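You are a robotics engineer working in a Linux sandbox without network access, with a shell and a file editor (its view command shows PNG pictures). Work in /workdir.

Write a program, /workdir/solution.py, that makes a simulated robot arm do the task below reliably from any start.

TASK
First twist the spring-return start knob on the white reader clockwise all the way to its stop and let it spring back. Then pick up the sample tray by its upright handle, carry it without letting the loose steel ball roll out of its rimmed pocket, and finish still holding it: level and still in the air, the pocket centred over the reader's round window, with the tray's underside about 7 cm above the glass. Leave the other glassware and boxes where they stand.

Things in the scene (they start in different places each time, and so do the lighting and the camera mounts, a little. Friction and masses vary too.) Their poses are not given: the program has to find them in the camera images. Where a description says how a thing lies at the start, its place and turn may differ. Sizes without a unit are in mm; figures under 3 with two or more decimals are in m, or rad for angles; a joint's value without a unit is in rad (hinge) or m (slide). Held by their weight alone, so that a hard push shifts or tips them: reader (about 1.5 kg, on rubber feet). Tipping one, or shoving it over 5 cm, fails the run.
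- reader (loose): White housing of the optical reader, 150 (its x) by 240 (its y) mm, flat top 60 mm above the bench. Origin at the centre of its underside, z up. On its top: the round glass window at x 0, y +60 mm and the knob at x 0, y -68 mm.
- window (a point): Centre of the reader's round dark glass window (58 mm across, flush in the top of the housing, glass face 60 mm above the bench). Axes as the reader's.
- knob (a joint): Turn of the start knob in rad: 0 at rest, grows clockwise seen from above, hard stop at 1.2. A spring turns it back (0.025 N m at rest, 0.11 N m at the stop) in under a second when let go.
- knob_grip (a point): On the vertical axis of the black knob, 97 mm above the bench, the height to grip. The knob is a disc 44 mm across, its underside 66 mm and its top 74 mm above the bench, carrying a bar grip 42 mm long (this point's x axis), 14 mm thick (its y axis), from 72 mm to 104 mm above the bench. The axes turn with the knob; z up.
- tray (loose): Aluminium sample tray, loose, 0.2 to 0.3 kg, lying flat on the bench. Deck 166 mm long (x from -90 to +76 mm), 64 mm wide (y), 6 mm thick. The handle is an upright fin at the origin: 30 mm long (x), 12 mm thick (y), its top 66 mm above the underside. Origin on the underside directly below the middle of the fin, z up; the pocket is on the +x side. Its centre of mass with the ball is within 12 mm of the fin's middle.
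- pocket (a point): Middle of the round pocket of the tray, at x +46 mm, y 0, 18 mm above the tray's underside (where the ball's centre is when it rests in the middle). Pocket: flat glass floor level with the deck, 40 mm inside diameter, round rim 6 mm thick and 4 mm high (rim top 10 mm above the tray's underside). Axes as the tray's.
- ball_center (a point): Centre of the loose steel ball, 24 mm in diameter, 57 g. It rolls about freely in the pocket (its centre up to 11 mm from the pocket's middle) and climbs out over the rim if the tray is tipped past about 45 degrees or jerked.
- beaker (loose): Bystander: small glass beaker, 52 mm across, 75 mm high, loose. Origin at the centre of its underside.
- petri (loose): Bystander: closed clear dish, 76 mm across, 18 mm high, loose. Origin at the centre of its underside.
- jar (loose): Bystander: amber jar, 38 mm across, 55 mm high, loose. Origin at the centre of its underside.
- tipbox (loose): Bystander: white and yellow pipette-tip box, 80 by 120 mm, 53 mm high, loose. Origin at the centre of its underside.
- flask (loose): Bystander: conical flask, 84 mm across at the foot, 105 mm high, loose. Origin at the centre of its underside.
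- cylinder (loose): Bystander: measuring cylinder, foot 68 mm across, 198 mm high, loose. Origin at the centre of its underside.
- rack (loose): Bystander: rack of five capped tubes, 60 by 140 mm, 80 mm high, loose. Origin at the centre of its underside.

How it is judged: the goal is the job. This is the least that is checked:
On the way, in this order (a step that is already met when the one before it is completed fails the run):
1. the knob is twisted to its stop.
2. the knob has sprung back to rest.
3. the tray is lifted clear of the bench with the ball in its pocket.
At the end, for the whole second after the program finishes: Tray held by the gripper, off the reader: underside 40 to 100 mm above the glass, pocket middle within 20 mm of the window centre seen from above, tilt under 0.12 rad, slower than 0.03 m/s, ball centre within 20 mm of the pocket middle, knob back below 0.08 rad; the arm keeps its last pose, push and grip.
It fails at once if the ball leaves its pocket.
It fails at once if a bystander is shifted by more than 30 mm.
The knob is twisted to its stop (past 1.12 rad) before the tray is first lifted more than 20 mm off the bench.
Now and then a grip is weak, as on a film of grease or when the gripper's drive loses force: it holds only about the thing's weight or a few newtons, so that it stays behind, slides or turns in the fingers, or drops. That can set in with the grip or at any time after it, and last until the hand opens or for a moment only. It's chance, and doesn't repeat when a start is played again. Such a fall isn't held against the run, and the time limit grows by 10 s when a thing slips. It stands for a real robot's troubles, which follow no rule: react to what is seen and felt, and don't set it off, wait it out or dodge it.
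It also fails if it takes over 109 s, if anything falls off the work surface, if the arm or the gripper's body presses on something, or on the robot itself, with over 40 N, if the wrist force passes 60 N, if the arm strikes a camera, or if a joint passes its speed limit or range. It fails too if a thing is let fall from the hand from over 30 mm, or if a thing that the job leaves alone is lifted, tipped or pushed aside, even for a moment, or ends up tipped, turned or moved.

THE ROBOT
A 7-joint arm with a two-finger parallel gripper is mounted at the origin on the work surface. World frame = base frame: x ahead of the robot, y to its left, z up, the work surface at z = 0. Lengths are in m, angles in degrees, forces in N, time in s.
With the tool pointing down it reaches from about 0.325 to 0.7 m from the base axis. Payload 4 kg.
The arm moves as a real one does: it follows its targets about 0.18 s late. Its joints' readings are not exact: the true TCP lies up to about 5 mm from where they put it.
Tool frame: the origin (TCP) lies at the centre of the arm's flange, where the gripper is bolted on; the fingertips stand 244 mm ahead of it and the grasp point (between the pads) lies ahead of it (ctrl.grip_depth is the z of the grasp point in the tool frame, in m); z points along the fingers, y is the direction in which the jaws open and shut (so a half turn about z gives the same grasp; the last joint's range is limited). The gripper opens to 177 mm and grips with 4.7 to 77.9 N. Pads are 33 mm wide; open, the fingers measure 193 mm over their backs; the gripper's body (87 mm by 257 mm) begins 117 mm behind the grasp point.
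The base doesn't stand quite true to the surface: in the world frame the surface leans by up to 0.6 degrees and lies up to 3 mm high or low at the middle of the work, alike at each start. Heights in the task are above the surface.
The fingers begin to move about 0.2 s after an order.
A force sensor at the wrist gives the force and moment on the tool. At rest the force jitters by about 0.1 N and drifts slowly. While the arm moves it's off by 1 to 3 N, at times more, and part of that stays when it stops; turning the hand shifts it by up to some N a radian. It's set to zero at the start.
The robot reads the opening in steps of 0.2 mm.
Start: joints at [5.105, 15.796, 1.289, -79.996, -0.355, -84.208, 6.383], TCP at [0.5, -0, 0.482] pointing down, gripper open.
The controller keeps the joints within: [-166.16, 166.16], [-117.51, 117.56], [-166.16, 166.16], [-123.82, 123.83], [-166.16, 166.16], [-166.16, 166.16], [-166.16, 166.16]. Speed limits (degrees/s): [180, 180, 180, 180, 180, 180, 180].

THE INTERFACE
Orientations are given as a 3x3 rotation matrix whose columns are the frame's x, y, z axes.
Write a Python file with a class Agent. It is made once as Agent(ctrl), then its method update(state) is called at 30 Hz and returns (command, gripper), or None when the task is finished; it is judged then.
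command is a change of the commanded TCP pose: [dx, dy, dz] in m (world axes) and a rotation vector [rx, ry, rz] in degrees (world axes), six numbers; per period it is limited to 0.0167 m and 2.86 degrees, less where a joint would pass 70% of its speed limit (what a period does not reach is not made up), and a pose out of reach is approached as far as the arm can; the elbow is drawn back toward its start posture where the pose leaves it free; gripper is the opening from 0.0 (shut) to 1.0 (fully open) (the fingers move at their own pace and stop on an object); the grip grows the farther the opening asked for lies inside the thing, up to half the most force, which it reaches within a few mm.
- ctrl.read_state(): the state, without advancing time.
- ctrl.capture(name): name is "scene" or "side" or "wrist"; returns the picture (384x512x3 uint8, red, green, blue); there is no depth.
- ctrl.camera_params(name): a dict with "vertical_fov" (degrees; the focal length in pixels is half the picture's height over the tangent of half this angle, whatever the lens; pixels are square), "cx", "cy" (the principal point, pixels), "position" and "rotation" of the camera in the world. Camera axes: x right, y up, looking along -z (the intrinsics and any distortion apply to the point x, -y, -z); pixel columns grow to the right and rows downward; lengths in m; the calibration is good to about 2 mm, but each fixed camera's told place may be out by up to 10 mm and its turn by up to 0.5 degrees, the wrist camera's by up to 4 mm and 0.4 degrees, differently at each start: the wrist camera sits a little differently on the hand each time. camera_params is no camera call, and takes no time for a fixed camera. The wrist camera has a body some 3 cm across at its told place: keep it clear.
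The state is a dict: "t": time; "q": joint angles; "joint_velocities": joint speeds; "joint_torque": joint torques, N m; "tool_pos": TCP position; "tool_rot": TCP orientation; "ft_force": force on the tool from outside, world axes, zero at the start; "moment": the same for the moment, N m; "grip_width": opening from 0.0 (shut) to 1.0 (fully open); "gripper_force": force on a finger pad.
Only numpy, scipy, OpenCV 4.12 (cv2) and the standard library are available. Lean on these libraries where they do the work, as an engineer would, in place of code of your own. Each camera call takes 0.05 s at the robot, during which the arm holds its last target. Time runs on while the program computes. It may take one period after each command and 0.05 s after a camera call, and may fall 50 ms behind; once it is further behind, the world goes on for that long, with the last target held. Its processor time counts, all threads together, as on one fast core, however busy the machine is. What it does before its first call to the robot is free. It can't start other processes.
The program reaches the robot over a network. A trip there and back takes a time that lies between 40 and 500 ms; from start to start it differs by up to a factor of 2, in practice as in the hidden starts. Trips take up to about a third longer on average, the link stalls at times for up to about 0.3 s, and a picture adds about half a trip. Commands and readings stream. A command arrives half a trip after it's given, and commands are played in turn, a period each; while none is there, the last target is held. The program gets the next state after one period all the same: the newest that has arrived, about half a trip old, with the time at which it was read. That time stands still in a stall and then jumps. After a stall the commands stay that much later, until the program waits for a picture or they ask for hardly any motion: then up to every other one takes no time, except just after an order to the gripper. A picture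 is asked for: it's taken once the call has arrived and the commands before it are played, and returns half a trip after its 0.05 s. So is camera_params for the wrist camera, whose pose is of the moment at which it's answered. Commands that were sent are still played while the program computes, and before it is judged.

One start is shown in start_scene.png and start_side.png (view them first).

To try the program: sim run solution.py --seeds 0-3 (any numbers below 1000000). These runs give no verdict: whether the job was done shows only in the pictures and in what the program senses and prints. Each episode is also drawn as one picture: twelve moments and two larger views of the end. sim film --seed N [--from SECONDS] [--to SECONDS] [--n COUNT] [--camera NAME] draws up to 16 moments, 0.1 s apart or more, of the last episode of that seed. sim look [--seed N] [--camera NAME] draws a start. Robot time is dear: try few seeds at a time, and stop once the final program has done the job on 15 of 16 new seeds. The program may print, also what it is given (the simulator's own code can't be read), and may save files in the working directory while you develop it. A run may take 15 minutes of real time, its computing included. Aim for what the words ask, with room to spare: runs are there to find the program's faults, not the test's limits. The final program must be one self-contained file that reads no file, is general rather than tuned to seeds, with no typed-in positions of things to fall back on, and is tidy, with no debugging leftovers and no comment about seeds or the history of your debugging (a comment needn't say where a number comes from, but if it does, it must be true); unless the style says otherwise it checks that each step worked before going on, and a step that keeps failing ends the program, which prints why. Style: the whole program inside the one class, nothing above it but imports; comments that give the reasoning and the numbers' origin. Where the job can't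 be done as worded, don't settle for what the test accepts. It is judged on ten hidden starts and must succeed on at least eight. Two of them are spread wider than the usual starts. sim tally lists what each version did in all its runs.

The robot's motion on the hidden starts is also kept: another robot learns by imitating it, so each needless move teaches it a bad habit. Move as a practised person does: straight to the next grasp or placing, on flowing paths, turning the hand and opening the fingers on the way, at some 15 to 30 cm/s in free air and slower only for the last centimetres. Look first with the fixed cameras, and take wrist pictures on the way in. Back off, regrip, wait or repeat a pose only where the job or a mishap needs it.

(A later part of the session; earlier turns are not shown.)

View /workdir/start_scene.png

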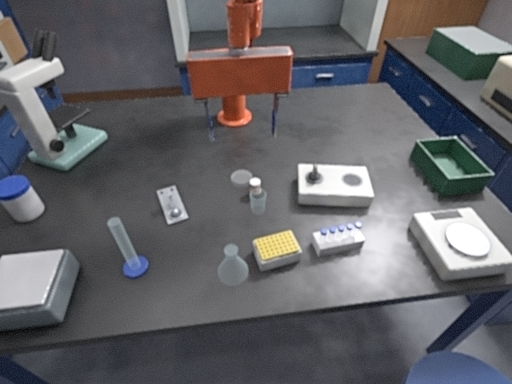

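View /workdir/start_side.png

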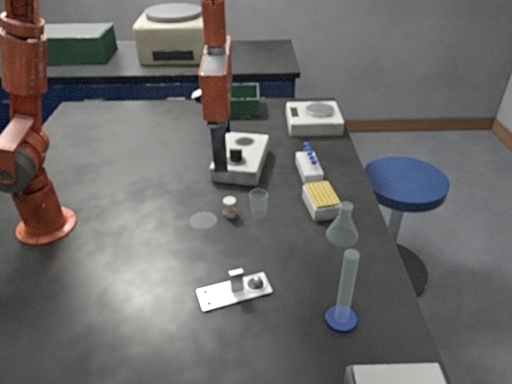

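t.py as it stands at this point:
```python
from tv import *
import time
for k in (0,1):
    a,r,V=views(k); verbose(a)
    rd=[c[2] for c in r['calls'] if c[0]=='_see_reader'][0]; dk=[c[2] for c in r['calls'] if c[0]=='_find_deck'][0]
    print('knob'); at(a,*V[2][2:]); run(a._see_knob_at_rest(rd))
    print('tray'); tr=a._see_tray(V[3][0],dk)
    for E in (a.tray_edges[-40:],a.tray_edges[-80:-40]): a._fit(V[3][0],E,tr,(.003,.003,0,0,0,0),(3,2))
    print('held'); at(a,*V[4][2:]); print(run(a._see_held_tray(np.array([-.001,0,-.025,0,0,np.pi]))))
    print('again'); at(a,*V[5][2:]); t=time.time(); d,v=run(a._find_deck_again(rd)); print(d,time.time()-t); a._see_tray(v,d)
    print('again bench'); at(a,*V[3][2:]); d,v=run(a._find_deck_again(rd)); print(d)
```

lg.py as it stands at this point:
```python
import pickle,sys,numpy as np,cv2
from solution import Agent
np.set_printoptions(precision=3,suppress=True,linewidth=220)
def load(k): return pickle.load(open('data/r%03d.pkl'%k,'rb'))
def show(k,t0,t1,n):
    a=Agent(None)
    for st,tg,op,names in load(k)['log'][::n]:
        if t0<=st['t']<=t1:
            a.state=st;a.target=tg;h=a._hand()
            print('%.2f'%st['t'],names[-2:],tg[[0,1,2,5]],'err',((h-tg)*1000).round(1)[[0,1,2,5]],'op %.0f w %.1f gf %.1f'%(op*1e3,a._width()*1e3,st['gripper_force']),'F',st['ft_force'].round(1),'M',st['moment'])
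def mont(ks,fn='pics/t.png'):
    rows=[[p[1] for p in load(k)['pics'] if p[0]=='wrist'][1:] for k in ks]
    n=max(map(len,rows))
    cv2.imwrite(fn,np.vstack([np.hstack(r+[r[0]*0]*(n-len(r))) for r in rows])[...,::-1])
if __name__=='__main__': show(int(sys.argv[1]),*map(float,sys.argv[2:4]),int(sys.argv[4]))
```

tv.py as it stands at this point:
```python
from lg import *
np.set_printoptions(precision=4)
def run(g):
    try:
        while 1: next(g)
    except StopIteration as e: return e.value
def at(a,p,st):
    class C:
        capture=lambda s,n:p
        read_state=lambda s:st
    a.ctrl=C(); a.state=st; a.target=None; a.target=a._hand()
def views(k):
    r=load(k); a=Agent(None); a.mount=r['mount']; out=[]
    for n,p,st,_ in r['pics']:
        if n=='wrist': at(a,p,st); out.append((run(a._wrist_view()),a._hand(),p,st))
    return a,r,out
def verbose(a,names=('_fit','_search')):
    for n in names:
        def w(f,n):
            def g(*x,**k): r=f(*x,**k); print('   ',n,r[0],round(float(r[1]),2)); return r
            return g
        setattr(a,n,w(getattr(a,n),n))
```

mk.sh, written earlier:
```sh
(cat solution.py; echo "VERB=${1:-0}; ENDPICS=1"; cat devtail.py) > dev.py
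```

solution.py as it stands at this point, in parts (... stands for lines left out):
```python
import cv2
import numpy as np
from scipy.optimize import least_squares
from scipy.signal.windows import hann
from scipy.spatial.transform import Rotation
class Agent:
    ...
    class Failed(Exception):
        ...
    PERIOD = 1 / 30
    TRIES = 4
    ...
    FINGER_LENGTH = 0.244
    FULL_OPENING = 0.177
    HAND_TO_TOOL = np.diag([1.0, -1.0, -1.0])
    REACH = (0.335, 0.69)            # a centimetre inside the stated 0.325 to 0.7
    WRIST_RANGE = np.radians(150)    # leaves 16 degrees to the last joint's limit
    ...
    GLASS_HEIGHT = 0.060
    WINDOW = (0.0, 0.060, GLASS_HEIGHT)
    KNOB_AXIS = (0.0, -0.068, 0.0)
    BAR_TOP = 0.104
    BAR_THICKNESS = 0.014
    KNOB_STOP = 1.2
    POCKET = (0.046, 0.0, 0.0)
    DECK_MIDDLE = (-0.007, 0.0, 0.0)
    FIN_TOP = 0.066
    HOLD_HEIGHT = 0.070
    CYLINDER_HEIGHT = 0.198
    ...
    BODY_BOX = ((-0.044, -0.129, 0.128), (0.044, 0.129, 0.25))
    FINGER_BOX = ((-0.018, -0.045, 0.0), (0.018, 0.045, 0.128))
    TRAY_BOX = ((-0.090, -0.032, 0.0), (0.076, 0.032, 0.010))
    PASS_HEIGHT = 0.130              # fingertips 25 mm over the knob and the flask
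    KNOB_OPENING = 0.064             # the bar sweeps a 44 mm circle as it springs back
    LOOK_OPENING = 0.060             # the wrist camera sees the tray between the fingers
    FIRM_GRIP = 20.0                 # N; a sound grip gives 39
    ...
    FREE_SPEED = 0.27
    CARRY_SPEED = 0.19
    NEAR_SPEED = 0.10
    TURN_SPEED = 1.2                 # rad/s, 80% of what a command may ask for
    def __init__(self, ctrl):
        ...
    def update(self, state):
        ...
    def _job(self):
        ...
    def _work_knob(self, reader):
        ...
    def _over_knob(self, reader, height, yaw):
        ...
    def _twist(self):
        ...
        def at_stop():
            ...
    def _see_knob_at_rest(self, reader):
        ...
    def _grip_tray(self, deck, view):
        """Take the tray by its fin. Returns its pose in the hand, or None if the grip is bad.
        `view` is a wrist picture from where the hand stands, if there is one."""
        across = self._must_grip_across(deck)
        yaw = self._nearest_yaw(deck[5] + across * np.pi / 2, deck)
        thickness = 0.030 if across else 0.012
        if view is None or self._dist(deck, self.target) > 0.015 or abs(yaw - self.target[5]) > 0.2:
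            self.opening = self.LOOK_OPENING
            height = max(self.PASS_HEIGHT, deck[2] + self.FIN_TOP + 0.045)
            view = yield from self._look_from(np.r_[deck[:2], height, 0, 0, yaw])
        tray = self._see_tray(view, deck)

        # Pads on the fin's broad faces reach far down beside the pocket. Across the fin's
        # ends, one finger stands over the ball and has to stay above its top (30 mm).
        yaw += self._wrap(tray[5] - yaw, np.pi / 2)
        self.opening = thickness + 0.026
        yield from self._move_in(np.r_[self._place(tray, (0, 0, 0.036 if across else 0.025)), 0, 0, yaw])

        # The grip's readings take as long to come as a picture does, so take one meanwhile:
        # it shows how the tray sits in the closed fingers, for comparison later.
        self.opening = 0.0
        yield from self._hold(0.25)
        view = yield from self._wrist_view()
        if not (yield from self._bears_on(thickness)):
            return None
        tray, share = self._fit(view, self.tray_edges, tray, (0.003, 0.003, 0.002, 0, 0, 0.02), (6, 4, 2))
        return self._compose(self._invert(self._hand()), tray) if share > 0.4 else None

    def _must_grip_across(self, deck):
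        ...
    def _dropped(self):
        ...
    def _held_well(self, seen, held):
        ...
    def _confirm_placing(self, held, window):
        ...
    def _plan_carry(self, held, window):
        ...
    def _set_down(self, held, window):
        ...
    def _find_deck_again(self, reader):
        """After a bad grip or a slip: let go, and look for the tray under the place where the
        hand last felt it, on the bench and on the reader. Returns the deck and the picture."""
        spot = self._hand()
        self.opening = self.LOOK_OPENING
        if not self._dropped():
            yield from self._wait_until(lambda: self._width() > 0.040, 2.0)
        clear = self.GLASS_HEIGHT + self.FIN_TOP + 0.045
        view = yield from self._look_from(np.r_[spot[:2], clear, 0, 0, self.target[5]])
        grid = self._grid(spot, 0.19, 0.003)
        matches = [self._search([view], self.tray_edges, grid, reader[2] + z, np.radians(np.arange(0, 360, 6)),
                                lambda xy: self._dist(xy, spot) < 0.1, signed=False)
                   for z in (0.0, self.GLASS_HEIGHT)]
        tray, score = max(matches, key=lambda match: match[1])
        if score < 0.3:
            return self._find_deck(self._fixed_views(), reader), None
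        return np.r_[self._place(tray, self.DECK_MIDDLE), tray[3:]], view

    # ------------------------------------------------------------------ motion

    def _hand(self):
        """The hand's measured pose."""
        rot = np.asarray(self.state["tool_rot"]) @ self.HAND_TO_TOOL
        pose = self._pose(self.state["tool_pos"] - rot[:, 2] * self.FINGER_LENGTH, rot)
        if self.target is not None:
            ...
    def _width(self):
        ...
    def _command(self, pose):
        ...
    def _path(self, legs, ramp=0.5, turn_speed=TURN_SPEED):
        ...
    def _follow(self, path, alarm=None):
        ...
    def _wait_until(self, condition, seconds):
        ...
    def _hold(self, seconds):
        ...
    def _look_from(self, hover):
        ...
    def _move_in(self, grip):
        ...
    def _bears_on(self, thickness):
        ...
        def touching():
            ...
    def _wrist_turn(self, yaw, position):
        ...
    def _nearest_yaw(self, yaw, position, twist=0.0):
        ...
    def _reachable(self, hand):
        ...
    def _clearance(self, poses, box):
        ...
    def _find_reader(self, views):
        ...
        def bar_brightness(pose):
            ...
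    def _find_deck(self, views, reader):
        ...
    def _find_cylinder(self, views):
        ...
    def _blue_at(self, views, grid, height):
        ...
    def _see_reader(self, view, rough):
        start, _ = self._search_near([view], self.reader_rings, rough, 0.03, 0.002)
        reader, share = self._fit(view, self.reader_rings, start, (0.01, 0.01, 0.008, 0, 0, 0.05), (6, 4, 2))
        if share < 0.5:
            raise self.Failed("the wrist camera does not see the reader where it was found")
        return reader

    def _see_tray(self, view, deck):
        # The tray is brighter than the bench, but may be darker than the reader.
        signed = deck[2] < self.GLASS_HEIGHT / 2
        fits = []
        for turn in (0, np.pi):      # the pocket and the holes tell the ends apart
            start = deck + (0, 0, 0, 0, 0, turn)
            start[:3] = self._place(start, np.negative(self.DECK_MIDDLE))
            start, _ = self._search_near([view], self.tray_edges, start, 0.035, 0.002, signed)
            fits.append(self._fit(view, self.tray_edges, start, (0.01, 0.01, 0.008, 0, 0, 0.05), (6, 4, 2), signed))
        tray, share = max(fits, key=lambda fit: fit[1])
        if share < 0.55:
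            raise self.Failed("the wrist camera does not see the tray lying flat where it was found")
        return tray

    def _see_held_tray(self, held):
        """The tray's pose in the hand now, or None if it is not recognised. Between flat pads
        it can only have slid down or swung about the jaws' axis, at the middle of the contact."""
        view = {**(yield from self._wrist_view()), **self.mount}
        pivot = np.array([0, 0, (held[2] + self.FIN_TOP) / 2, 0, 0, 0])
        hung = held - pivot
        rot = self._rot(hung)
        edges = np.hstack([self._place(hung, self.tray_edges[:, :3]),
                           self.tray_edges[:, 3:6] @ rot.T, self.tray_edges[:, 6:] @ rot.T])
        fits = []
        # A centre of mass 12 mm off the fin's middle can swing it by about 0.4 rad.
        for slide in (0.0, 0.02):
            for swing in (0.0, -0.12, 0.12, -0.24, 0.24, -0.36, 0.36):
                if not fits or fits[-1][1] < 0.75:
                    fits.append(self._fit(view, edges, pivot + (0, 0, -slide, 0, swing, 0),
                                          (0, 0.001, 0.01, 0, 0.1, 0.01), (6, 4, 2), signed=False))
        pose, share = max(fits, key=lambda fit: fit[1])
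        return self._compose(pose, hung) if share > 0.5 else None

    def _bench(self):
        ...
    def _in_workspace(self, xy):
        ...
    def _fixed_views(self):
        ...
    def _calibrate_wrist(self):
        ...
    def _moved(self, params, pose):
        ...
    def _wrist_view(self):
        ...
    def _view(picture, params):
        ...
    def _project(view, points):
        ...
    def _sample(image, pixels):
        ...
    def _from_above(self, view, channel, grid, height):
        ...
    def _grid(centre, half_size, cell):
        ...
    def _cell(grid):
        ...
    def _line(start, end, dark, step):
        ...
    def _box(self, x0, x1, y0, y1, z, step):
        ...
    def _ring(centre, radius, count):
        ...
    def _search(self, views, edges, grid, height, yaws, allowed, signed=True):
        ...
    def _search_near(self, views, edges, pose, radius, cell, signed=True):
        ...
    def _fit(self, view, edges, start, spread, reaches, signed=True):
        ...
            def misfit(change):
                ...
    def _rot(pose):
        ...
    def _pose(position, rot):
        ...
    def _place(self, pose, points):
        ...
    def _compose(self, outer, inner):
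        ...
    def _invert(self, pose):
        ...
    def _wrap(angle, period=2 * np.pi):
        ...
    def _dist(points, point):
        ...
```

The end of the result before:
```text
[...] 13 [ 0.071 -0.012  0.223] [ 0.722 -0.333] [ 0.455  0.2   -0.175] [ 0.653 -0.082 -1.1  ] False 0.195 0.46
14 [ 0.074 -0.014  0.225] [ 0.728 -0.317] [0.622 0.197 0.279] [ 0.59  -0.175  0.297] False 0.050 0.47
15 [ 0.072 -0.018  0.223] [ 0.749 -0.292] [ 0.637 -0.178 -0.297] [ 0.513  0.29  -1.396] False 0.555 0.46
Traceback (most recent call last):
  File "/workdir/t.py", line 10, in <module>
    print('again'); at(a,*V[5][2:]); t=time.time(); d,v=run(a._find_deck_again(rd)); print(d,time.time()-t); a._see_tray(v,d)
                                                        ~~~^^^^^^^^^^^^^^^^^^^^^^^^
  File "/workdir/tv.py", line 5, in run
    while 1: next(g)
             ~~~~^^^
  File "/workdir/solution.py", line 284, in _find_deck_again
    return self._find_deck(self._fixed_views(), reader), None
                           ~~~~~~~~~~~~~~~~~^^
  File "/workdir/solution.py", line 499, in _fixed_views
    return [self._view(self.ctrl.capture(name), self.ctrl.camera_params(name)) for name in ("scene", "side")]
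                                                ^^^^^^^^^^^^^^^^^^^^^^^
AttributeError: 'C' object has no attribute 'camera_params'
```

```bash
cd /workdir; python3 - <<'E'
s=open('solution.py').read()
def between(a,b,new):
    global s
    i=s.index(a); j=s.index(b,i); s=s[:i]+new+s[j:]
def rep(a,b):
    global s
    assert s.count(a)==1,(a,s.count(a)); s=s.replace(a,b)
between("        grid = self._grid(spot, 0.19","    # ------------------------------------------------------------------ motion",'''        grid = self._grid(spot, 0.19, 0.002)
        fits = []
        for height in (reader[2], reader[2] + self.GLASS_HEIGHT):
            start, _ = self._search([view], self.tray_edges, grid, height, np.radians(np.arange(0, 360, 5)),
                                    lambda xy: self._dist(xy, spot) < 0.1, signed=False)
            fits.append(self._fit_tray(view, start))
        tray, share = max(fits, key=lambda fit: fit[1])
        if share < 0.55:
            return self._find_deck(self._fixed_views(), reader), None
        return np.r_[self._place(tray, self.DECK_MIDDLE), tray[3:]], view

''')
between("    def _see_tray","        tray, share = max(fits, key=lambda fit: fit[1])\n        if share < 0.55:\n            raise",'''    def _fit_tray(self, view, rough):
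        # The tray is brighter than the bench, but may be darker than the reader.
        signed = rough[2] < self.GLASS_HEIGHT / 2
        start, _ = self._search_near([view], self.tray_edges, rough, 0.035, 0.002, signed)
        return self._fit(view, self.tray_edges, start, (0.01, 0.01, 0.008, 0, 0, 0.05), (6, 4, 2), signed)

    def _see_tray(self, view, deck):
        # The pocket and the holes tell which way round the deck lies.
        fits = [self._fit_tray(view, np.r_[self._place(way, np.negative(self.DECK_MIDDLE)), way[3:]])
                for way in (deck, deck + (0, 0, 0, 0, 0, np.pi))]
''')
rep("fits[-1][1] < 0.75","fits[-1][1] < 0.68")
rep('''tray, (0.003, 0.003, 0.002, 0, 0, 0.02), (6, 4, 2))''','''tray, (0.003, 0.003, 0.002, 0, 0, 0.02),
                                (6, 4, 2), signed=False)''')
open('solution.py','w').write(s)
E
python3 t.py | grep -A14 '^again$' | grep -v held; wc -l solution.py; sh mk.sh 0; sim run dev.py --seeds 8-9
```

```text
again
    _search [ 0.4786 -0.0543  0.0043  0.      0.      2.2689] 0.21
    _search [ 0.4793 -0.0557  0.0043  0.      0.      2.2166] 0.31
    _fit [ 0.4805 -0.0603  0.0157  0.      0.      2.2218] 0.49
    _search [ 0.4926 -0.0783  0.0643  0.      0.      2.1817] 0.34
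    _search [ 0.4893 -0.0797  0.0643  0.      0.      2.234 ] 0.42
    _fit [ 0.4898 -0.0807  0.0631  0.      0.      2.2291] 0.68
[ 0.4941 -0.0862  0.0631  0.      0.      2.2291] 1.2550513744354248
    _search [ 0.4905 -0.08    0.0631  0.      0.      2.2291] 0.42
    _fit [ 0.4898 -0.0807  0.0631  0.      0.      2.229 ] 0.7
    _search [ 0.499  -0.0911  0.0631  0.      0.      5.3706] 0.19
    _fit [ 0.4987 -0.0915  0.0607  0.      0.      5.3734] 0.56
again bench
    _search [0.4467 0.3308 0.0043 0.     0.     2.2689] 0.55
    _search [0.4474 0.3314 0.0043 0.     0.     2.2166] 0.8
--
again
    _search [0.5712 0.2085 0.0056 0.     0.     1.1345] 0.18
    _search [0.5559 0.1892 0.0056 0.     0.     1.1345] 0.28
    _fit [0.5542 0.1883 0.0255 0.     0.     1.1438] 0.48
    _search [0.5532 0.1885 0.0656 0.     0.     1.1345] 0.29
    _search [0.5539 0.1892 0.0656 0.     0.     1.1345] 0.28
    _fit [0.5516 0.1906 0.0634 0.     0.     1.1497] 0.59
[0.5487 0.1842 0.0634 0.     0.     1.1497] 0.8413164615631104
    _search [0.5502 0.1913 0.0634 0.     0.     1.1497] 0.31
    _fit [0.5508 0.1911 0.0625 0.     0.     1.1521] 0.77
    _search [0.5485 0.1745 0.0634 0.     0.     4.2913] 0.16
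    _fit [0.5464 0.1762 0.0659 0.     0.     4.2895] 0.51
again bench
    _search [ 0.4405 -0.0986  0.0056  0.      0.      1.1345] 0.45
    _search [ 0.4392 -0.0999  0.0056  0.      0.      1.1345] 0.63
698 solution.py
seed 8: ran (19.68 s, 0.53 s of it while the program computed)
  peaks (forces smoothed over 0.04 s; joint_speed as a share of its limit): {'wrist_N': 16.2, 'joint_speed': 0.29}
  printed:
    0.00 _find_cylinder [ 0.7171 -0.3045] 
    0.00 _find_reader [ 0.5239 -0.1781  0.      0.      0.      0.2269] 
    0.00 _find_deck [ 0.5553  0.1403  0.      0.      0.     -0.5236] 
    4.06 _see_reader [ 0.5182 -0.1669  0.0041  0.      0.      0.208 ] 
    9.12 _must_grip_across False 
    11.99 _see_tray [ 0.5506  0.1436  0.0041  0.      0.     -0.531 ] 
    17.41 _held_well True (array([-0.0004,  0.0003, -0.0262, -0.0021, -0.0004,  0.0021]), array([-0.0005,  0.0002, -0.0259, -0.0021, -0.0002,  0.0017]))
    Done: pocket 1 mm off the window's centre, underside 70 mm above it.
    saved 2 t 16.9833
seed 9: ran (23.42 s, 0.62 s of it while the program computed)
  peaks (forces smoothed over 0.04 s; joint_speed as a share of its limit): {'wrist_N': 13.8, 'joint_speed': 0.3}
  printed:
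    0.00 _find_cylinder [ 0.7062 -0.2842] 
    0.00 _find_reader [0.6069 0.2919 0.     0.     0.     0.1745] 
    0.00 _find_deck [ 0.5733 -0.2747  0.      0.      0.      1.3963] 
    4.42 _see_reader [0.6136 0.2878 0.0069 0.     0.     0.1874] 
    9.60 _must_grip_across True 
    12.97 _see_tray [ 0.5736 -0.2829 -0.0034  0.      0.      4.5579] 
    20.86 _held_well True (array([ 0.0007, -0.0006, -0.0344,  0.0186,  0.0002,  4.7143]), array([-0.0002,  0.0001, -0.0325,  0.0003,  0.0002,  4.7108]))
    Done: pocket 2 mm off the window's centre, underside 68 mm above it.
    saved 3 t 20.35
seed 8 drawn, picture: /workdir/pics/film_21_8.png
seed 9 drawn, picture: /workdir/pics/film_21_9.png
2 run
```

View /workdir/pics/film_21_9.png

```bash
cd /workdir; python3 -c "
import lg; lg.mont([2,3])
for c in lg.load(3)['calls']:
    if c[1]>5 and c[0] in('_fit','_search'): print(c[:3])
"; python3 lg.py 3 4.4 21 5 | cut -c1-200
```

View /workdir/pics/t.png

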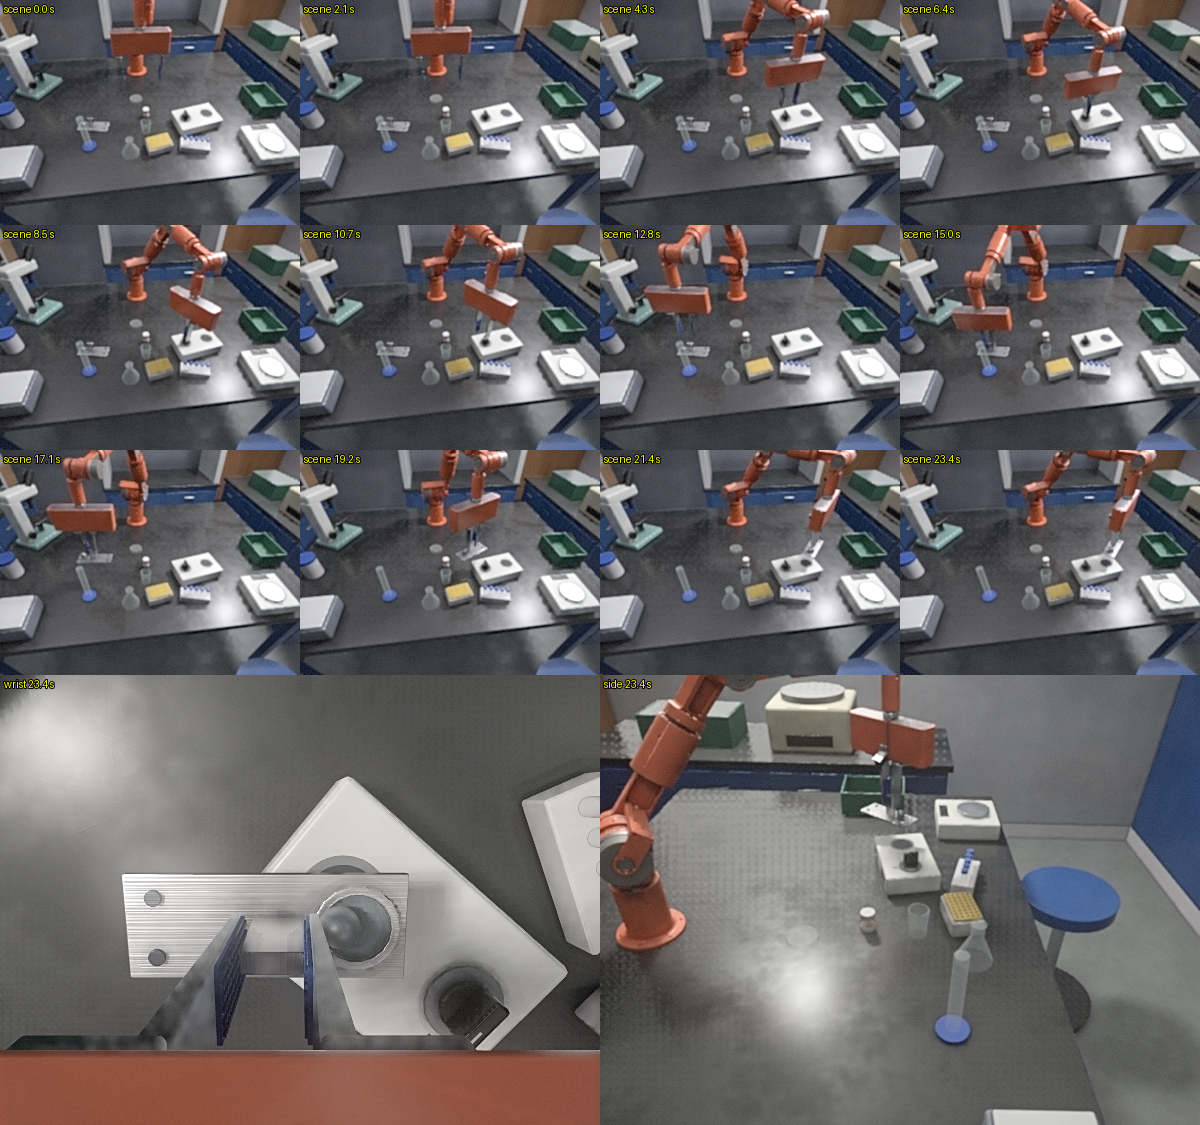

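```text
('_fit', 9.6, (array([0.613, 0.29 , 0.009, 0.   , 0.   , 0.187]), np.float64(0.7857142857142857)))
('_search', 9.6, (array([0.626, 0.221, 0.009, 0.   , 0.   , 0.187]), np.float32(0.7149162)))
('_fit', 9.6, (array([0.625, 0.222, 0.009, 0.   , 0.   , 0.184]), np.float64(0.9583333333333334)))
('_search', 12.975, (array([ 0.577, -0.267,  0.   ,  0.   ,  0.   ,  1.396]), np.float32(0.3827647)))
('_fit', 12.975, (array([ 0.576, -0.269, -0.004,  0.   ,  0.   ,  1.413]), np.float64(0.6545454545454545)))
('_search', 12.975, (array([ 0.575, -0.283,  0.   ,  0.   ,  0.   ,  4.538]), np.float32(0.5734258)))
('_fit', 12.975, (array([ 0.574, -0.283, -0.003,  0.   ,  0.   ,  4.558]), np.float64(0.9591836734693877)))
('_fit', 15.2667, (array([ 0.574, -0.283, -0.   ,  0.   ,  0.   ,  4.556]), np.float64(0.8614457831325302)))
('_fit', 20.8583, (array([ 0.   , -0.001,  0.015,  0.   , -0.018,  0.004]), np.float64(0.6848484848484848)))
4.58 ['_move_in', '_follow'] [0.622 0.222 0.145 0.177] err [-3.1 -0.4  4.4 -7.9] op 64 w 63.9 gf 0.0 F [-0.3  0.4 -0.1] M [ 0.016 -0.002  0.008]
4.78 ['_move_in', '_follow'] [0.626 0.221 0.13  0.187] err [ -7.4   0.1  19.1 -17.8] op 64 w 63.9 gf 0.0 F [-0.2 -0.1 -0. ] M [0.023 0.002 0.005]
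4.94 ['_move_in', '_follow'] [0.626 0.221 0.114 0.187] err [ -7.5   0.3  35.5 -17.3] op 64 w 63.9 gf 0.0 F [-0.6  0.2  0.2] M [ 0.033  0.006 -0.004]
5.10 ['_move_in', '_follow'] [0.626 0.221 0.098 0.187] err [-6.5  0.5 46.5 -8.6] op 64 w 63.9 gf 0.0 F [-0.1  0.2  0.4] M [0.039 0.029 0.004]
5.26 ['_move_in', '_follow'] [0.626 0.221 0.092 0.187] err [ 0.4  1.2 42.4 -1.8] op 64 w 63.9 gf 0.0 F [ 1.9  0.3 -0.7] M [ 0.111 -0.254  0.012]
5.41 ['_bears_on', '_wait_until'] [0.626 0.221 0.092 0.187] err [ 0.5  0.2 28.  -0.2] op 0 w 63.9 gf 0.0 F [0.8 0.  0.1] M [ 0.018  0.007 -0.007]
5.60 ['_bears_on', '_wait_until'] [0.626 0.221 0.092 0.187] err [ 0.4 -1.7  9.9 -1.9] op 0 w 63.9 gf 0.0 F [-0.1 -0.1 -0.2] M [-0.007  0.     0.007]
5.77 ['_bears_on', '_wait_until'] [0.626 0.221 0.092 0.187] err [ 0.1 -1.5  1.7 -1.4] op 0 w 63.9 gf 0.0 F [ 0.3  0.  -0.3] M [ 0.007  0.003 -0.008]
5.94 ['_bears_on', '_wait_until'] [0.626 0.221 0.092 0.187] err [ 0.  -0.9  0.2 -0.5] op 0 w 60.8 gf 0.0 F [-0.3 -0.  -0.5] M [ 0.013 -0.012  0.002]
6.09 ['_bears_on', '_wait_until'] [0.626 0.221 0.092 0.187] err [-0.1 -0.7 -0.1 -0.1] op 0 w 34.3 gf 0.0 F [-0.1  0.1 -0.2] M [0.017 0.002 0.006]
6.28 ['_twist', '_follow'] [0.626 0.221 0.092 0.184] err [-0.6  1.5 -0.3 10.1] op 0 w 13.7 gf 38.9 F [0.8 1.9 0.4] M [ 0.545 -0.167 -0.004]
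6.43 ['_twist', '_follow'] [0.626 0.221 0.092 0.13 ] err [-0.6  1.4 -0.3 63.9] op 0 w 13.7 gf 38.9 F [0.5 3.5 1.7] M [ 1.083 -0.064  0.029]
6.60 ['_twist', '_follow'] [ 0.626  0.221  0.092 -0.011] err [ -0.6   1.4  -0.3 203.3] op 0 w 13.7 gf 38.9 F [0.6 5.1 3. ] M [ 1.519 -0.119  0.041]
6.76 ['_twist', '_follow'] [ 0.626  0.221  0.092 -0.177] err [ -0.7   1.4  -0.3 365.1] op 0 w 13.7 gf 38.9 F [1.6 5.5 3.6] M [ 1.633 -0.373  0.043]
6.94 ['_twist', '_follow'] [ 0.626  0.221  0.092 -0.342] err [ -0.7   1.4  -0.3 478.9] op 0 w 13.7 gf 38.9 F [1.  4.9 4.1] M [ 1.618 -0.29   0.061]
7.10 ['_twist', '_follow'] [ 0.626  0.221  0.092 -0.508] err [ -0.7   1.5  -0.3 529.7] op 0 w 13.7 gf 38.9 F [0.7 5.1 4.1] M [ 1.518 -0.045  0.057]
7.22 ['_twist', '_follow'] [ 0.626  0.221  0.092 -0.673] err [ -0.7   1.6  -0.3 594.9] op 0 w 13.7 gf 38.9 F [-0.2  5.2  4.7] M [1.443 0.173 0.061]
7.43 ['_twist', '_follow'] [ 0.626  0.221  0.092 -0.839] err [ -0.7   1.7  -0.3 571.6] op 0 w 13.7 gf 38.9 F [-1.2  4.8  5.9] M [1.381 0.42  0.08 ]
7.57 ['_twist', '_follow'] [ 0.626  0.221  0.092 -0.98 ] err [ -0.7   1.8  -0.3 582.3] op 0 w 13.7 gf 38.9 F [-1.5  5.3  5.8] M [1.387 0.423 0.092]
7.78 ['_twist', '_follow'] [ 0.626  0.221  0.092 -1.035] err [ -0.7   1.9  -0.3 430.7] op 0 w 13.7 gf 38.9 F [-1.4  5.   5.9] M [1.395 0.438 0.115]
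7.91 ['_twist', '_wait_until'] [ 0.626  0.221  0.092 -1.038] err [ -0.6   2.   -0.4 301.4] op 0 w 13.7 gf 38.9 F [-1.   5.   5.2] M [1.402 0.457 0.127]
8.03 ['_twist', '_wait_until'] [ 0.626  0.221  0.092 -1.038] err [ -0.6   2.1  -0.4 181.7] op 0 w 13.7 gf 38.9 F [-0.7  4.6  5.2] M [1.405 0.449 0.128]
8.26 ['_twist', '_wait_until'] [ 0.626  0.221  0.092 -1.038] err [-0.6  2.1 -0.4 39.4] op 0 w 13.7 gf 38.9 F [-0.4  4.7  6. ] M [1.413 0.469 0.123]
8.43 ['_hold', '_wait_until'] [ 0.626  0.221  0.092 -1.038] err [-0.6  2.1 -0.4 12.5] op 64 w 13.7 gf 39.0 F [-1.7  3.8  6.7] M [1.101 0.554 0.494]
8.57 ['_hold', '_wait_until'] [ 0.626  0.221  0.092 -1.038] err [-0.6  2.1 -0.5  8.8] op 64 w 13.7 gf 39.0 F [-1.9  3.8 11.8] M [1.146 0.607 0.573]
8.74 ['_hold', '_wait_until'] [ 0.626  0.221  0.092 -1.038] err [-0.6  2.1 -0.4  8.2] op 64 w 13.7 gf 39.0 F [-1.8  3.8 11.3] M [1.104 0.586 0.583]
8.88 ['_hold', '_wait_until'] [ 0.626  0.221  0.092 -1.038] err [-0.6  2.1 -0.4  8. ] op 64 w 13.7 gf 39.0 F [-1.5  3.8 11.6] M [1.128 0.547 0.587]
9.78 ['_look_from', '_follow'] [ 0.626  0.221  0.093 -1.038] err [-0.3 -0.5 -1.  -0. ] op 60 w 63.9 gf 0.0 F [-0.5 -0.6 -0.2] M [-0.002  0.001  0.012]
9.94 ['_look_from', '_follow'] [ 0.626  0.22   0.104 -1.036] err [ -0.1   0.4 -12.9  -1.3] op 60 w 63.9 gf 0.0 F [-0.5 -0.5 -0.2] M [0.001 0.003 0.006]
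10.12 ['_look_from', '_follow'] [ 0.625  0.206  0.124 -1.011] err [  1.5  15.1 -32.8 -26.8] op 60 w 63.9 gf 0.0 F [-0.5 -0.6 -0.2] M [-0.006  0.01   0.004]
10.27 ['_look_from', '_follow'] [ 0.621  0.168  0.13  -0.945] err [  5.8  53.  -37.9 -92.5] op 60 w 62.8 gf 0.0 F [-0.5 -0.4 -0.4] M [-0.002  0.004  0.007]
10.43 ['_look_from', '_follow'] [ 0.616  0.124  0.13  -0.868] err [   7.7   95.8  -33.  -168.5] op 60 w 60.1 gf 0.0 F [-0.9 -0.3 -1.2] M [0.016 0.025 0.011]
10.59 ['_look_from', '_follow'] [ 0.611  0.079  0.13  -0.791] err [  14.3  134.   -15.3 -231. ] op 60 w 60.0 gf 0.0 F [0.5 1.  0.1] M [ 0.144 -0.123  0.013]
10.78 ['_look_from', '_follow'] [ 0.606  0.035  0.13  -0.714] err [  17.2  145.1   -0.2 -254.6] op 60 w 60.0 gf 0.0 F [-1.3 -0.7 -0.6] M [0.04  0.03  0.008]
10.94 ['_look_from', '_follow'] [ 0.602 -0.009  0.13  -0.637] err [  17.8  149.     1.9 -264.9] op 60 w 60.0 gf 0.0 F [ 0.4 -0.8 -0.4] M [-0.005  0.009  0.008]
11.08 ['_look_from', '_follow'] [ 0.597 -0.053  0.13  -0.56 ] err [  18.6  155.7    2.2 -275.8] op 60 w 60.0 gf 0.0 F [-1.3  0.5  0.4] M [0.002 0.01  0.009]
11.23 ['_look_from', '_follow'] [ 0.592 -0.098  0.13  -0.483] err [  19.1  160.1    2.3 -281.8] op 60 w 60.0 gf 0.0 F [ 0.3 -0.4 -1. ] M [ 0.005  0.015 -0.   ]
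11.43 ['_look_from', '_follow'] [ 0.588 -0.142  0.13  -0.406] err [  18.1  151.1    2.4 -266.4] op 60 w 60.0 gf 0.0 F [-0.8 -0.2 -0. ] M [-0.002  0.005  0.014]
11.57 ['_look_from', '_follow'] [ 0.583 -0.186  0.13  -0.329] err [  18.8  157.7    2.4 -278. ] op 60 w 60.0 gf 0.0 F [-0.8 -1.5  0.5] M [ 0.005 -0.008  0.001]
11.78 ['_look_from', '_follow'] [ 0.578 -0.23   0.13  -0.252] err [  17.5  146.3    2.3 -258.3] op 60 w 60.0 gf 0.0 F [-0.3  0.2 -0.6] M [-0.005 -0.014  0.009]
11.94 ['_look_from', '_follow'] [ 0.574 -0.264  0.13  -0.193] err [  14.9  138.4    3.3 -244.2] op 60 w 60.0 gf 0.0 F [ 0.2 -0.1  0.3] M [0.011 0.005 0.003]
12.10 ['_look_from', '_follow'] [ 0.573 -0.274  0.13  -0.175] err [  11.   108.2    4.2 -196.2] op 60 w 60.0 gf 0.0 F [-1.   0.9 -1.1] M [0.002 0.007 0.004]
12.26 ['_hold', '_wait_until'] [ 0.573 -0.275  0.13  -0.175] err [   7.2   69.6    4.3 -122.8] op 60 w 60.0 gf 0.0 F [ 0.  -1.4 -0.8] M [ 0.022 -0.019  0.007]
13.07 ['_move_in', '_follow'] [ 0.573 -0.275  0.13  -0.174] err [ 0.2  0.5 -0.1  1. ] op 56 w 60.0 gf 0.0 F [-0.4 -0.3 -0.1] M [ 0.018 -0.006  0.013]
13.25 ['_move_in', '_follow'] [ 0.573 -0.277  0.12  -0.17 ] err [ 0.8  3.5  9.3 -0.5] op 56 w 60.0 gf 0.0 F [-0.1 -0.4 -0.6] M [ 0.073 -0.044  0.012]
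13.36 ['_move_in', '_follow'] [ 0.573 -0.281  0.096 -0.16 ] err [  0.3   6.8  33.5 -11.4] op 56 w 60.0 gf 0.0 F [-0.6 -0.6 -0.5] M [ 0.01  -0.009  0.017]
13.55 ['_move_in', '_follow'] [ 0.574 -0.283  0.075 -0.155] err [  0.    9.   55.  -16.6] op 56 w 60.0 gf 0.0 F [-0.3 -0.1 -0.2] M [ 0.02  -0.013  0.011]
13.72 ['_move_in', '_follow'] [ 0.574 -0.283  0.058 -0.154] err [  1.6   6.1  67.2 -16. ] op 56 w 56.1 gf 0.0 F [ 0.4 -0.6  0.9] M [ 0.01  -0.03   0.006]
13.91 ['_move_in', '_follow'] [ 0.574 -0.283  0.041 -0.154] err [ 0.3  2.6 59.6 -7.9] op 56 w 56.0 gf 0.0 F [-0.3 -0.9 -0.2] M [-0.002 -0.025  0.014]
14.07 ['_move_in', '_follow'] [ 0.574 -0.283  0.033 -0.154] err [-0.1  0.3 48.  -2.4] op 56 w 56.0 gf 0.0 F [-0.5  0.2  0. ] M [ 0.003 -0.006  0.006]
14.21 ['_hold', '_wait_until'] [ 0.574 -0.283  0.033 -0.154] err [-0.1 -0.4 34.2 -1.1] op 0 w 56.0 gf 0.0 F [-0.3 -0.4 -0.2] M [ 0.019 -0.014  0.004]
14.41 ['_hold', '_wait_until'] [ 0.574 -0.283  0.033 -0.154] err [-0.6 -1.4 14.3 -2.1] op 0 w 56.0 gf 0.0 F [ 0.5 -0.7 -0.5] M [-0.003  0.     0.008]
14.57 ['_hold', '_wait_until'] [ 0.574 -0.283  0.033 -0.154] err [-0.4 -0.7  3.  -1. ] op 0 w 56.0 gf 0.0 F [ 0.2  0.  -0.7] M [ 0.023 -0.005 -0.002]
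15.35 ['_job', '_follow'] [ 0.574 -0.283  0.033 -0.154] err [ 0.1 -0.2 -0.7 -0.2] op 0 w 29.6 gf 38.9 F [-0.2 -0.4  1.9] M [ 0.169 -0.062 -0.002]
15.52 ['_job', '_follow'] [ 0.574 -0.283  0.037 -0.154] err [ 0.1 -0.2 -5.4 -0.2] op 0 w 29.6 gf 38.9 F [-0.4 -0.3  2.6] M [ 0.187 -0.034  0.   ]
15.62 ['_job', '_follow'] [ 0.574 -0.283  0.054 -0.154] err [  0.1  -0.2 -21.9  -1.5] op 0 w 29.8 gf 27.4 F [-0.1 -0.4  2.8] M [ 0.207 -0.056  0.01 ]
15.88 ['_job', '_follow'] [ 0.574 -0.283  0.081 -0.154] err [  0.1  -0.2 -49.2  -2.3] op 0 w 29.8 gf 27.2 F [ 0.1 -0.3  2.6] M [ 0.171 -0.084 -0.012]
16.01 ['_job', '_follow'] [ 0.574 -0.283  0.111 -0.154] err [  0.1  -0.2 -79.4  -2.5] op 0 w 29.8 gf 27.2 F [ 1.  -1.5 -0.8] M [-0.017 -0.277 -0.003]
16.22 ['_job', '_follow'] [ 0.574 -0.281  0.14  -0.151] err [ -3.4  -1.4 -94.1  -6.1] op 0 w 29.6 gf 38.9 F [-0.7 -0.3 -3.3] M [0.036 0.025 0.003]
16.38 ['_job', '_follow'] [ 0.573 -0.269  0.159 -0.133] err [ -0.1 -13.5 -92.  -22.4] op 0 w 29.6 gf 38.9 F [ 0.6  0.7 -3.7] M [ 0.042 -0.     0.002]
16.54 ['_job', '_follow'] [ 0.573 -0.245  0.166 -0.094] err [  0.6 -37.5 -71.9 -60.7] op 0 w 29.6 gf 38.9 F [ 0.2 -0.5 -4.2] M [ 0.031 -0.018  0.008]
16.69 ['_job', '_follow'] [ 0.573 -0.214  0.167 -0.045] err [   1.2  -67.5  -46.2 -109.2] op 0 w 29.6 gf 38.9 F [-0.   0.2 -3.6] M [ 0.018 -0.006 -0.003]
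16.85 ['_job', '_follow'] [ 0.573 -0.182  0.167  0.005] err [   0.9  -95.6  -22.6 -154.6] op 0 w 29.6 gf 38.9 F [ 0.3 -0.3 -2.9] M [ 0.005 -0.02   0.008]
17.03 ['_job', '_follow'] [ 0.572 -0.151  0.167  0.055] err [   1.1 -109.9   -5.1 -175.2] op 0 w 29.6 gf 38.9 F [-0.3 -0.3 -3.2] M [-0.    -0.007  0.013]
17.22 ['_job', '_follow'] [ 0.572 -0.119  0.167  0.105] err [   0.7 -108.6   -1.4 -173.2] op 0 w 29.6 gf 38.9 F [-1.  -0.4 -3.1] M [ 0.032 -0.005  0.018]
17.37 ['_job', '_follow'] [ 0.571 -0.088  0.168  0.155] err [   1.2 -111.5   -1.3 -176.1] op 0 w 29.6 gf 38.9 F [-0.1 -1.  -3.6] M [ 0.03   0.017 -0.004]
17.50 ['_job', '_follow'] [ 0.571 -0.056  0.168  0.205] err [   2.  -116.6   -1.4 -184. ] op 0 w 29.6 gf 38.9 F [-0.1 -0.8 -3.5] M [0.023 0.002 0.012]
17.71 ['_job', '_follow'] [ 0.571 -0.025  0.168  0.254] err [   1.6 -110.2   -1.4 -174.1] op 0 w 29.6 gf 38.9 F [-0.4 -0.9 -4.1] M [ 0.039 -0.003 -0.001]
17.84 ['_job', '_follow'] [0.57  0.006 0.168 0.304] err [   1.6 -117.    -1.5 -185.1] op 0 w 29.6 gf 38.9 F [ 0.1 -0.6 -4. ] M [ 0.033 -0.008  0.007]
18.02 ['_job', '_follow'] [0.57  0.038 0.168 0.354] err [   1.6 -115.8   -1.5 -183.2] op 0 w 29.6 gf 38.9 F [ 0.6 -0.3 -3.5] M [0.051 0.005 0.008]
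18.21 ['_job', '_follow'] [0.57  0.069 0.169 0.404] err [   1.6 -111.2   -1.5 -175.8] op 0 w 29.6 gf 38.9 F [-0.7 -0.2 -3.5] M [ 0.05  -0.001 -0.005]
18.34 ['_job', '_follow'] [0.569 0.101 0.169 0.454] err [   1.6 -117.5   -1.6 -185.8] op 0 w 29.6 gf 38.9 F [-0.8 -0.5 -2.8] M [0.03  0.005 0.001]
18.53 ['_job', '_follow'] [0.569 0.132 0.169 0.504] err [   1.8 -112.7   -1.5 -178.3] op 0 w 29.6 gf 38.9 F [-1.1 -0.5 -3. ] M [ 0.05   0.005 -0.001]
18.71 ['_job', '_follow'] [0.569 0.164 0.169 0.554] err [   1.1 -111.2   -1.7 -175.4] op 0 w 29.6 gf 38.9 F [ 0.6 -0.3 -3.5] M [ 0.048 -0.017  0.004]
18.85 ['_job', '_follow'] [0.568 0.195 0.17  0.604] err [   1.1 -116.1   -0.2 -182.9] op 0 w 29.6 gf 38.9 F [-0.8  0.9 -3.1] M [ 0.039 -0.02   0.006]
19.04 ['_job', '_follow'] [0.568 0.227 0.17  0.653] err [   1.4 -111.3   -0.8 -175.6] op 0 w 29.6 gf 38.9 F [ 0.2 -0.2 -3.2] M [0.039 0.002 0.011]
19.20 ['_job', '_follow'] [0.568 0.258 0.17  0.703] err [   1.5 -112.9   -1.3 -178.2] op 0 w 29.6 gf 38.9 F [-1.4 -0.4 -3.2] M [ 0.034 -0.002 -0.008]
19.37 ['_job', '_follow'] [0.567 0.29  0.17  0.753] err [   1.6 -112.8   -1.5 -178.1] op 0 w 29.6 gf 38.9 F [-0.4 -0.3 -2.9] M [0.044 0.009 0.001]
19.54 ['_job', '_follow'] [0.567 0.321 0.171 0.803] err [   1.6 -111.2   -1.6 -175.6] op 0 w 29.6 gf 38.9 F [ 0.1 -0.8 -4.2] M [ 0.048  0.014 -0.008]
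19.68 ['_job', '_follow'] [0.567 0.35  0.171 0.85 ] err [   1.7 -114.    -1.6 -179.9] op 0 w 29.6 gf 38.9 F [ 0.3 -0.6 -3.9] M [0.041 0.006 0.002]
19.88 ['_job', '_follow'] [0.566 0.37  0.171 0.881] err [   1.5  -96.    -1.4 -152.4] op 0 w 29.6 gf 38.9 F [-0.5 -0.2 -3.4] M [0.048 0.006 0.002]
19.96 ['_job', '_follow'] [0.566 0.377 0.171 0.892] err [   1.4  -88.7   -1.4 -141.3] op 0 w 29.6 gf 38.9 F [-1.5  0.  -2.9] M [ 0.037  0.023 -0.013]
20.22 ['_hold', '_wait_until'] [0.566 0.378 0.171 0.893] err [  0.9 -41.1  -1.1 -66.2] op 0 w 29.6 gf 38.9 F [-0.1 -0.1 -3.1] M [ 0.059  0.023 -0.005]
20.35 ['_hold', '_wait_until'] [0.566 0.378 0.171 0.893] err [  1.5 -19.3  -1.1 -33.7] op 0 w 29.6 gf 38.9 F [ 0.   1.3 -3.7] M [ 0.176 -0.036 -0.002]
```

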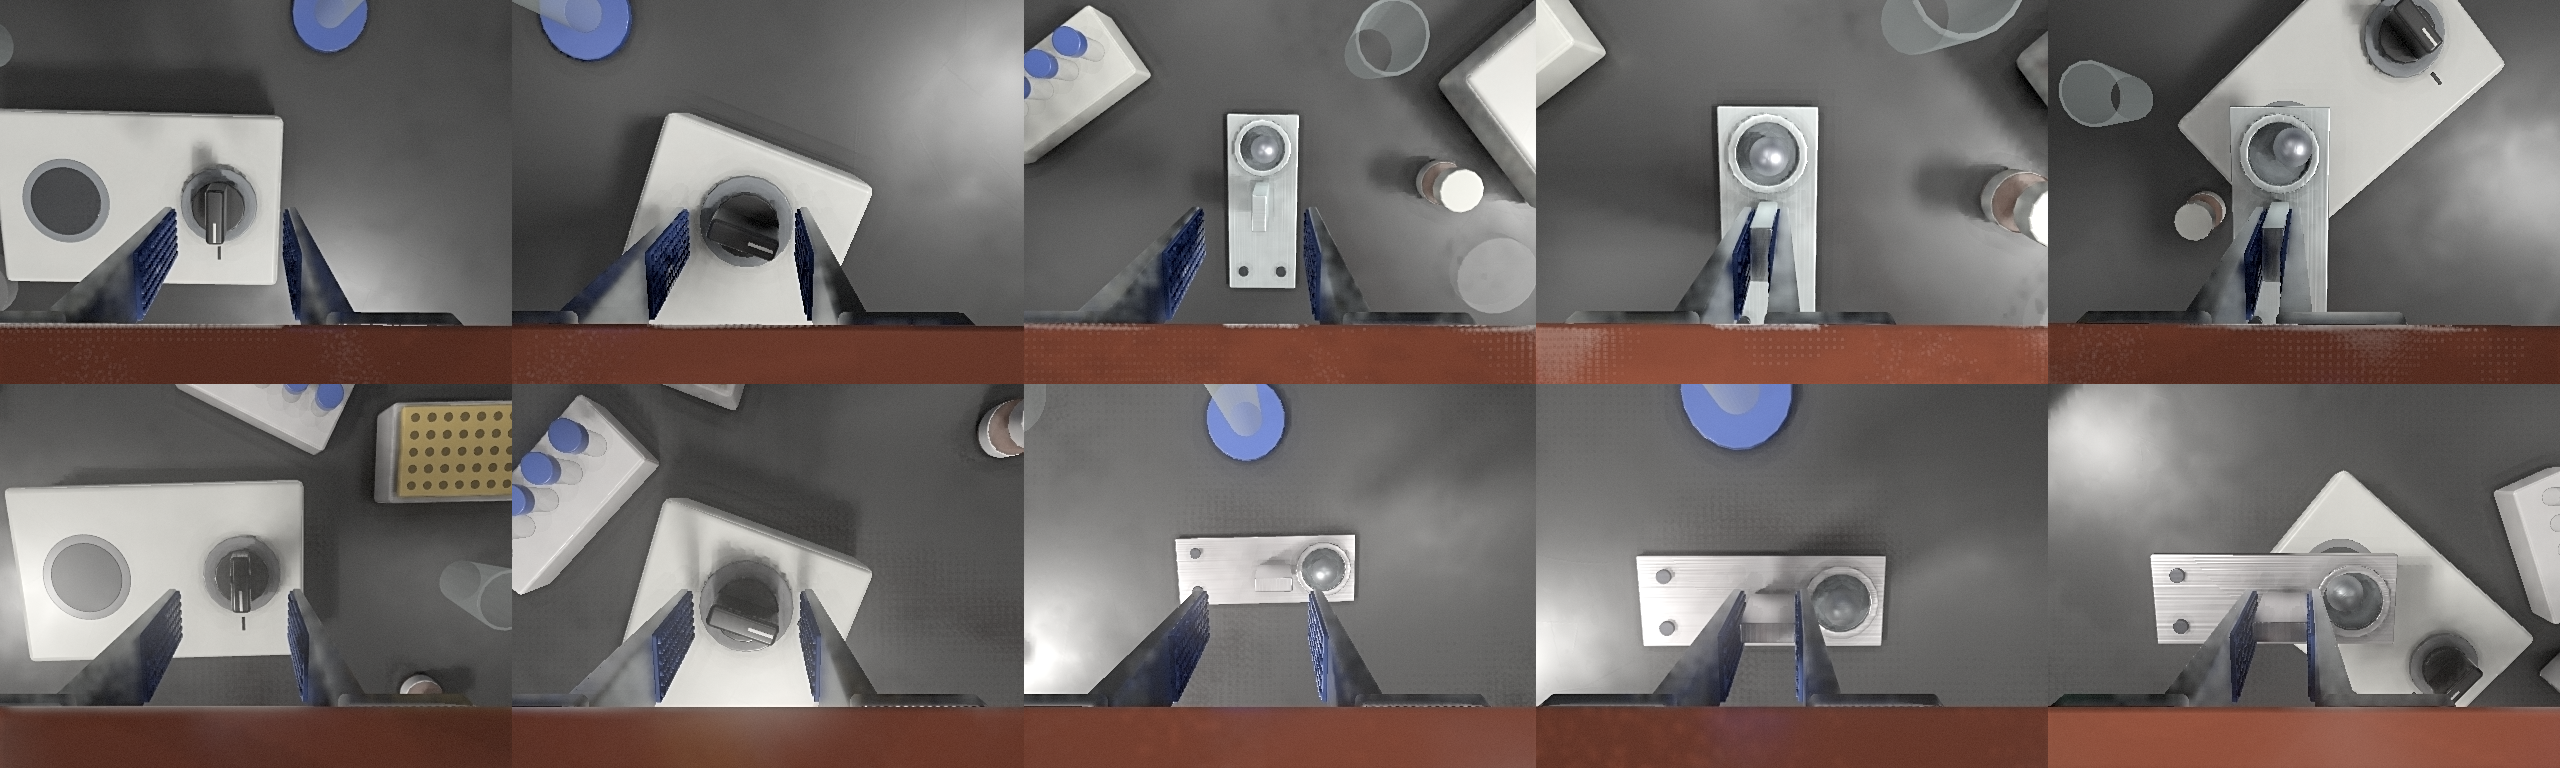

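```bash
cd /workdir; cat > t.py <<'E'
from tv import *
for k in range(4):
    a,r,V=views(k)
    rd=[c[2] for c in r['calls'] if c[0]=='_see_reader'][0]
    print(k,rd,a._fit(V[2][0],a.reader_rings,rd,(.004,.004,.001,0,0,.01),(8,4,2)))
    for z in (.059,.056,.053):
        B=a._box(-.075,.075,-.12,.12,z,.006); E=np.vstack([a.reader_rings,B])
        for i in (1,2):
            p,q=a._fit(V[i][0],E,rd,(.01,.01,.008,0,0,.05),(6,4,2)); p2,q2=a._fit(V[i][0],B,rd,(.01,.01,.008,0,0,.05),(6,4,2))
            print('  ',z,i,((p-rd)*1e3).round(1),round(q,2),((p2-rd)*1e3).round(1),round(q2,2))
E
python3 t.py
```

```text
0 [ 0.4779 -0.1269  0.0043  0.      0.     -0.34  ] (array([ 0.4772, -0.1279,  0.0041,  0.    ,  0.    , -0.3402]), np.float64(0.8604651162790697))
   0.059 1 [-0.2  1.4 -4.6  0.   0.   0.5] 0.72 [-0.   1.8 -6.2  0.   0.   0.2] 0.88
   0.059 2 [-0.6  0.  -6.8  0.   0.  -2.5] 0.77 [-0.5 -0.1 -8.5  0.   0.  -3.7] 1.0
   0.056 1 [-0.2  1.2 -2.5  0.   0.   0.3] 0.81 [-0.   1.8 -3.2  0.   0.   0.4] 0.87
   0.056 2 [-0.5 -0.1 -4.5  0.   0.  -2.4] 0.85 [-0.5 -0.1 -5.6  0.   0.  -3.7] 1.0
   0.053 1 [-0.2  1.  -1.2  0.   0.   1.2] 0.81 [-0.   1.8 -0.2  0.   0.   0.3] 0.87
   0.053 2 [-0.4 -0.2 -2.4  0.   0.  -3.7] 0.92 [-0.5 -0.1 -2.5  0.   0.  -3.6] 1.0
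1 [0.5775 0.1314 0.0056 0.     0.     0.3153] (array([0.5774, 0.131 , 0.0058, 0.    , 0.    , 0.3152]), np.float64(0.9047619047619048))
   0.059 1 [-0.7  0.8 -3.6  0.   0.   1.5] 0.69 [-0.8  1.1 -6.4  0.   0.   1.2] 0.92
   0.059 2 [-0.8  0.5 -6.3  0.   0.  -1.1] 0.72 [-0.5  0.6 -8.1  0.   0.  -3. ] 0.98
   0.056 1 [-0.6  0.7 -2.2  0.   0.   0.7] 0.93 [-0.8  1.1 -3.5  0.   0.   1.1] 0.94
   0.056 2 [-0.6  0.5 -4.   0.   0.  -1.6] 0.84 [-0.5  0.6 -5.1  0.   0.  -3.2] 0.96
   0.053 1 [-0.6  0.4 -0.9  0.   0.   1. ] 0.9 [-0.9  1.1 -0.4  0.   0.   1.3] 0.93
   0.053 2 [-0.3  0.5 -1.9  0.   0.  -4.4] 0.95 [-0.6  0.6 -2.2  0.   0.  -2.9] 0.98
2 [ 0.5182 -0.1669  0.0041  0.      0.      0.208 ] (array([ 0.5177, -0.1672,  0.0059,  0.    ,  0.    ,  0.2078]), np.float64(0.8095238095238095))
   0.059 1 [-0.6  0.7 -3.   0.   0.  -0.6] 0.61 [-0.7  0.6 -5.9  0.   0.  -1.4] 0.99
   0.059 2 [-0.6  0.6 -6.2  0.   0.  -5.2] 0.75 [-0.6  0.5 -7.3  0.   0.  -7.3] 1.0
   0.056 1 [-0.6  0.5 -1.8  0.   0.  -1. ] 0.89 [-0.7  0.6 -2.9  0.   0.  -1.3] 0.99
   0.056 2 [-0.6  0.5 -3.2  0.   0.  -5.3] 0.78 [-0.6  0.5 -4.3  0.   0.  -7.6] 1.0
   0.053 1 [-0.5  0.3 -0.3  0.   0.  -1.9] 0.88 [-0.7  0.6  0.1  0.   0.  -1.4] 0.98
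   0.053 2 [-0.4  0.4 -0.8  0.   0.  -8.3] 0.86 [ 0.2 -2.5 -1.3  0.   0.  -9.4] 0.88
3 [0.6136 0.2878 0.0069 0.     0.     0.1874] (array([0.6131, 0.2897, 0.0085, 0.    , 0.    , 0.1873]), np.float64(0.7857142857142857))
   0.059 1 [-0.8  0.7 -5.6  0.   0.   3.4] 0.69 [-0.7  0.7 -7.3  0.   0.   5.5] 0.82
   0.059 2 [-0.5 -0.2 -7.2  0.   0.   0.6] 0.65 [-0.4 -0.6 -7.7  0.   0.   1.4] 0.88
   0.056 1 [-0.6  0.6 -3.1  0.   0.   3.4] 0.83 [-0.6  0.7 -4.3  0.   0.   5.5] 0.82
   0.056 2 [-0.5 -0.4 -4.4  0.   0.   2.2] 0.64 [-0.4 -0.6 -4.7  0.   0.   1.4] 0.9
   0.053 1 [-0.5  0.5 -1.1  0.   0.   4.1] 0.82 [-0.6  0.7 -1.3  0.   0.   5.5] 0.82
   0.053 2 [-0.9 -0.3  0.6  0.   0.   4. ] 0.5 [-0.4 -0.6 -1.7  0.   0.   1.2] 0.88
```

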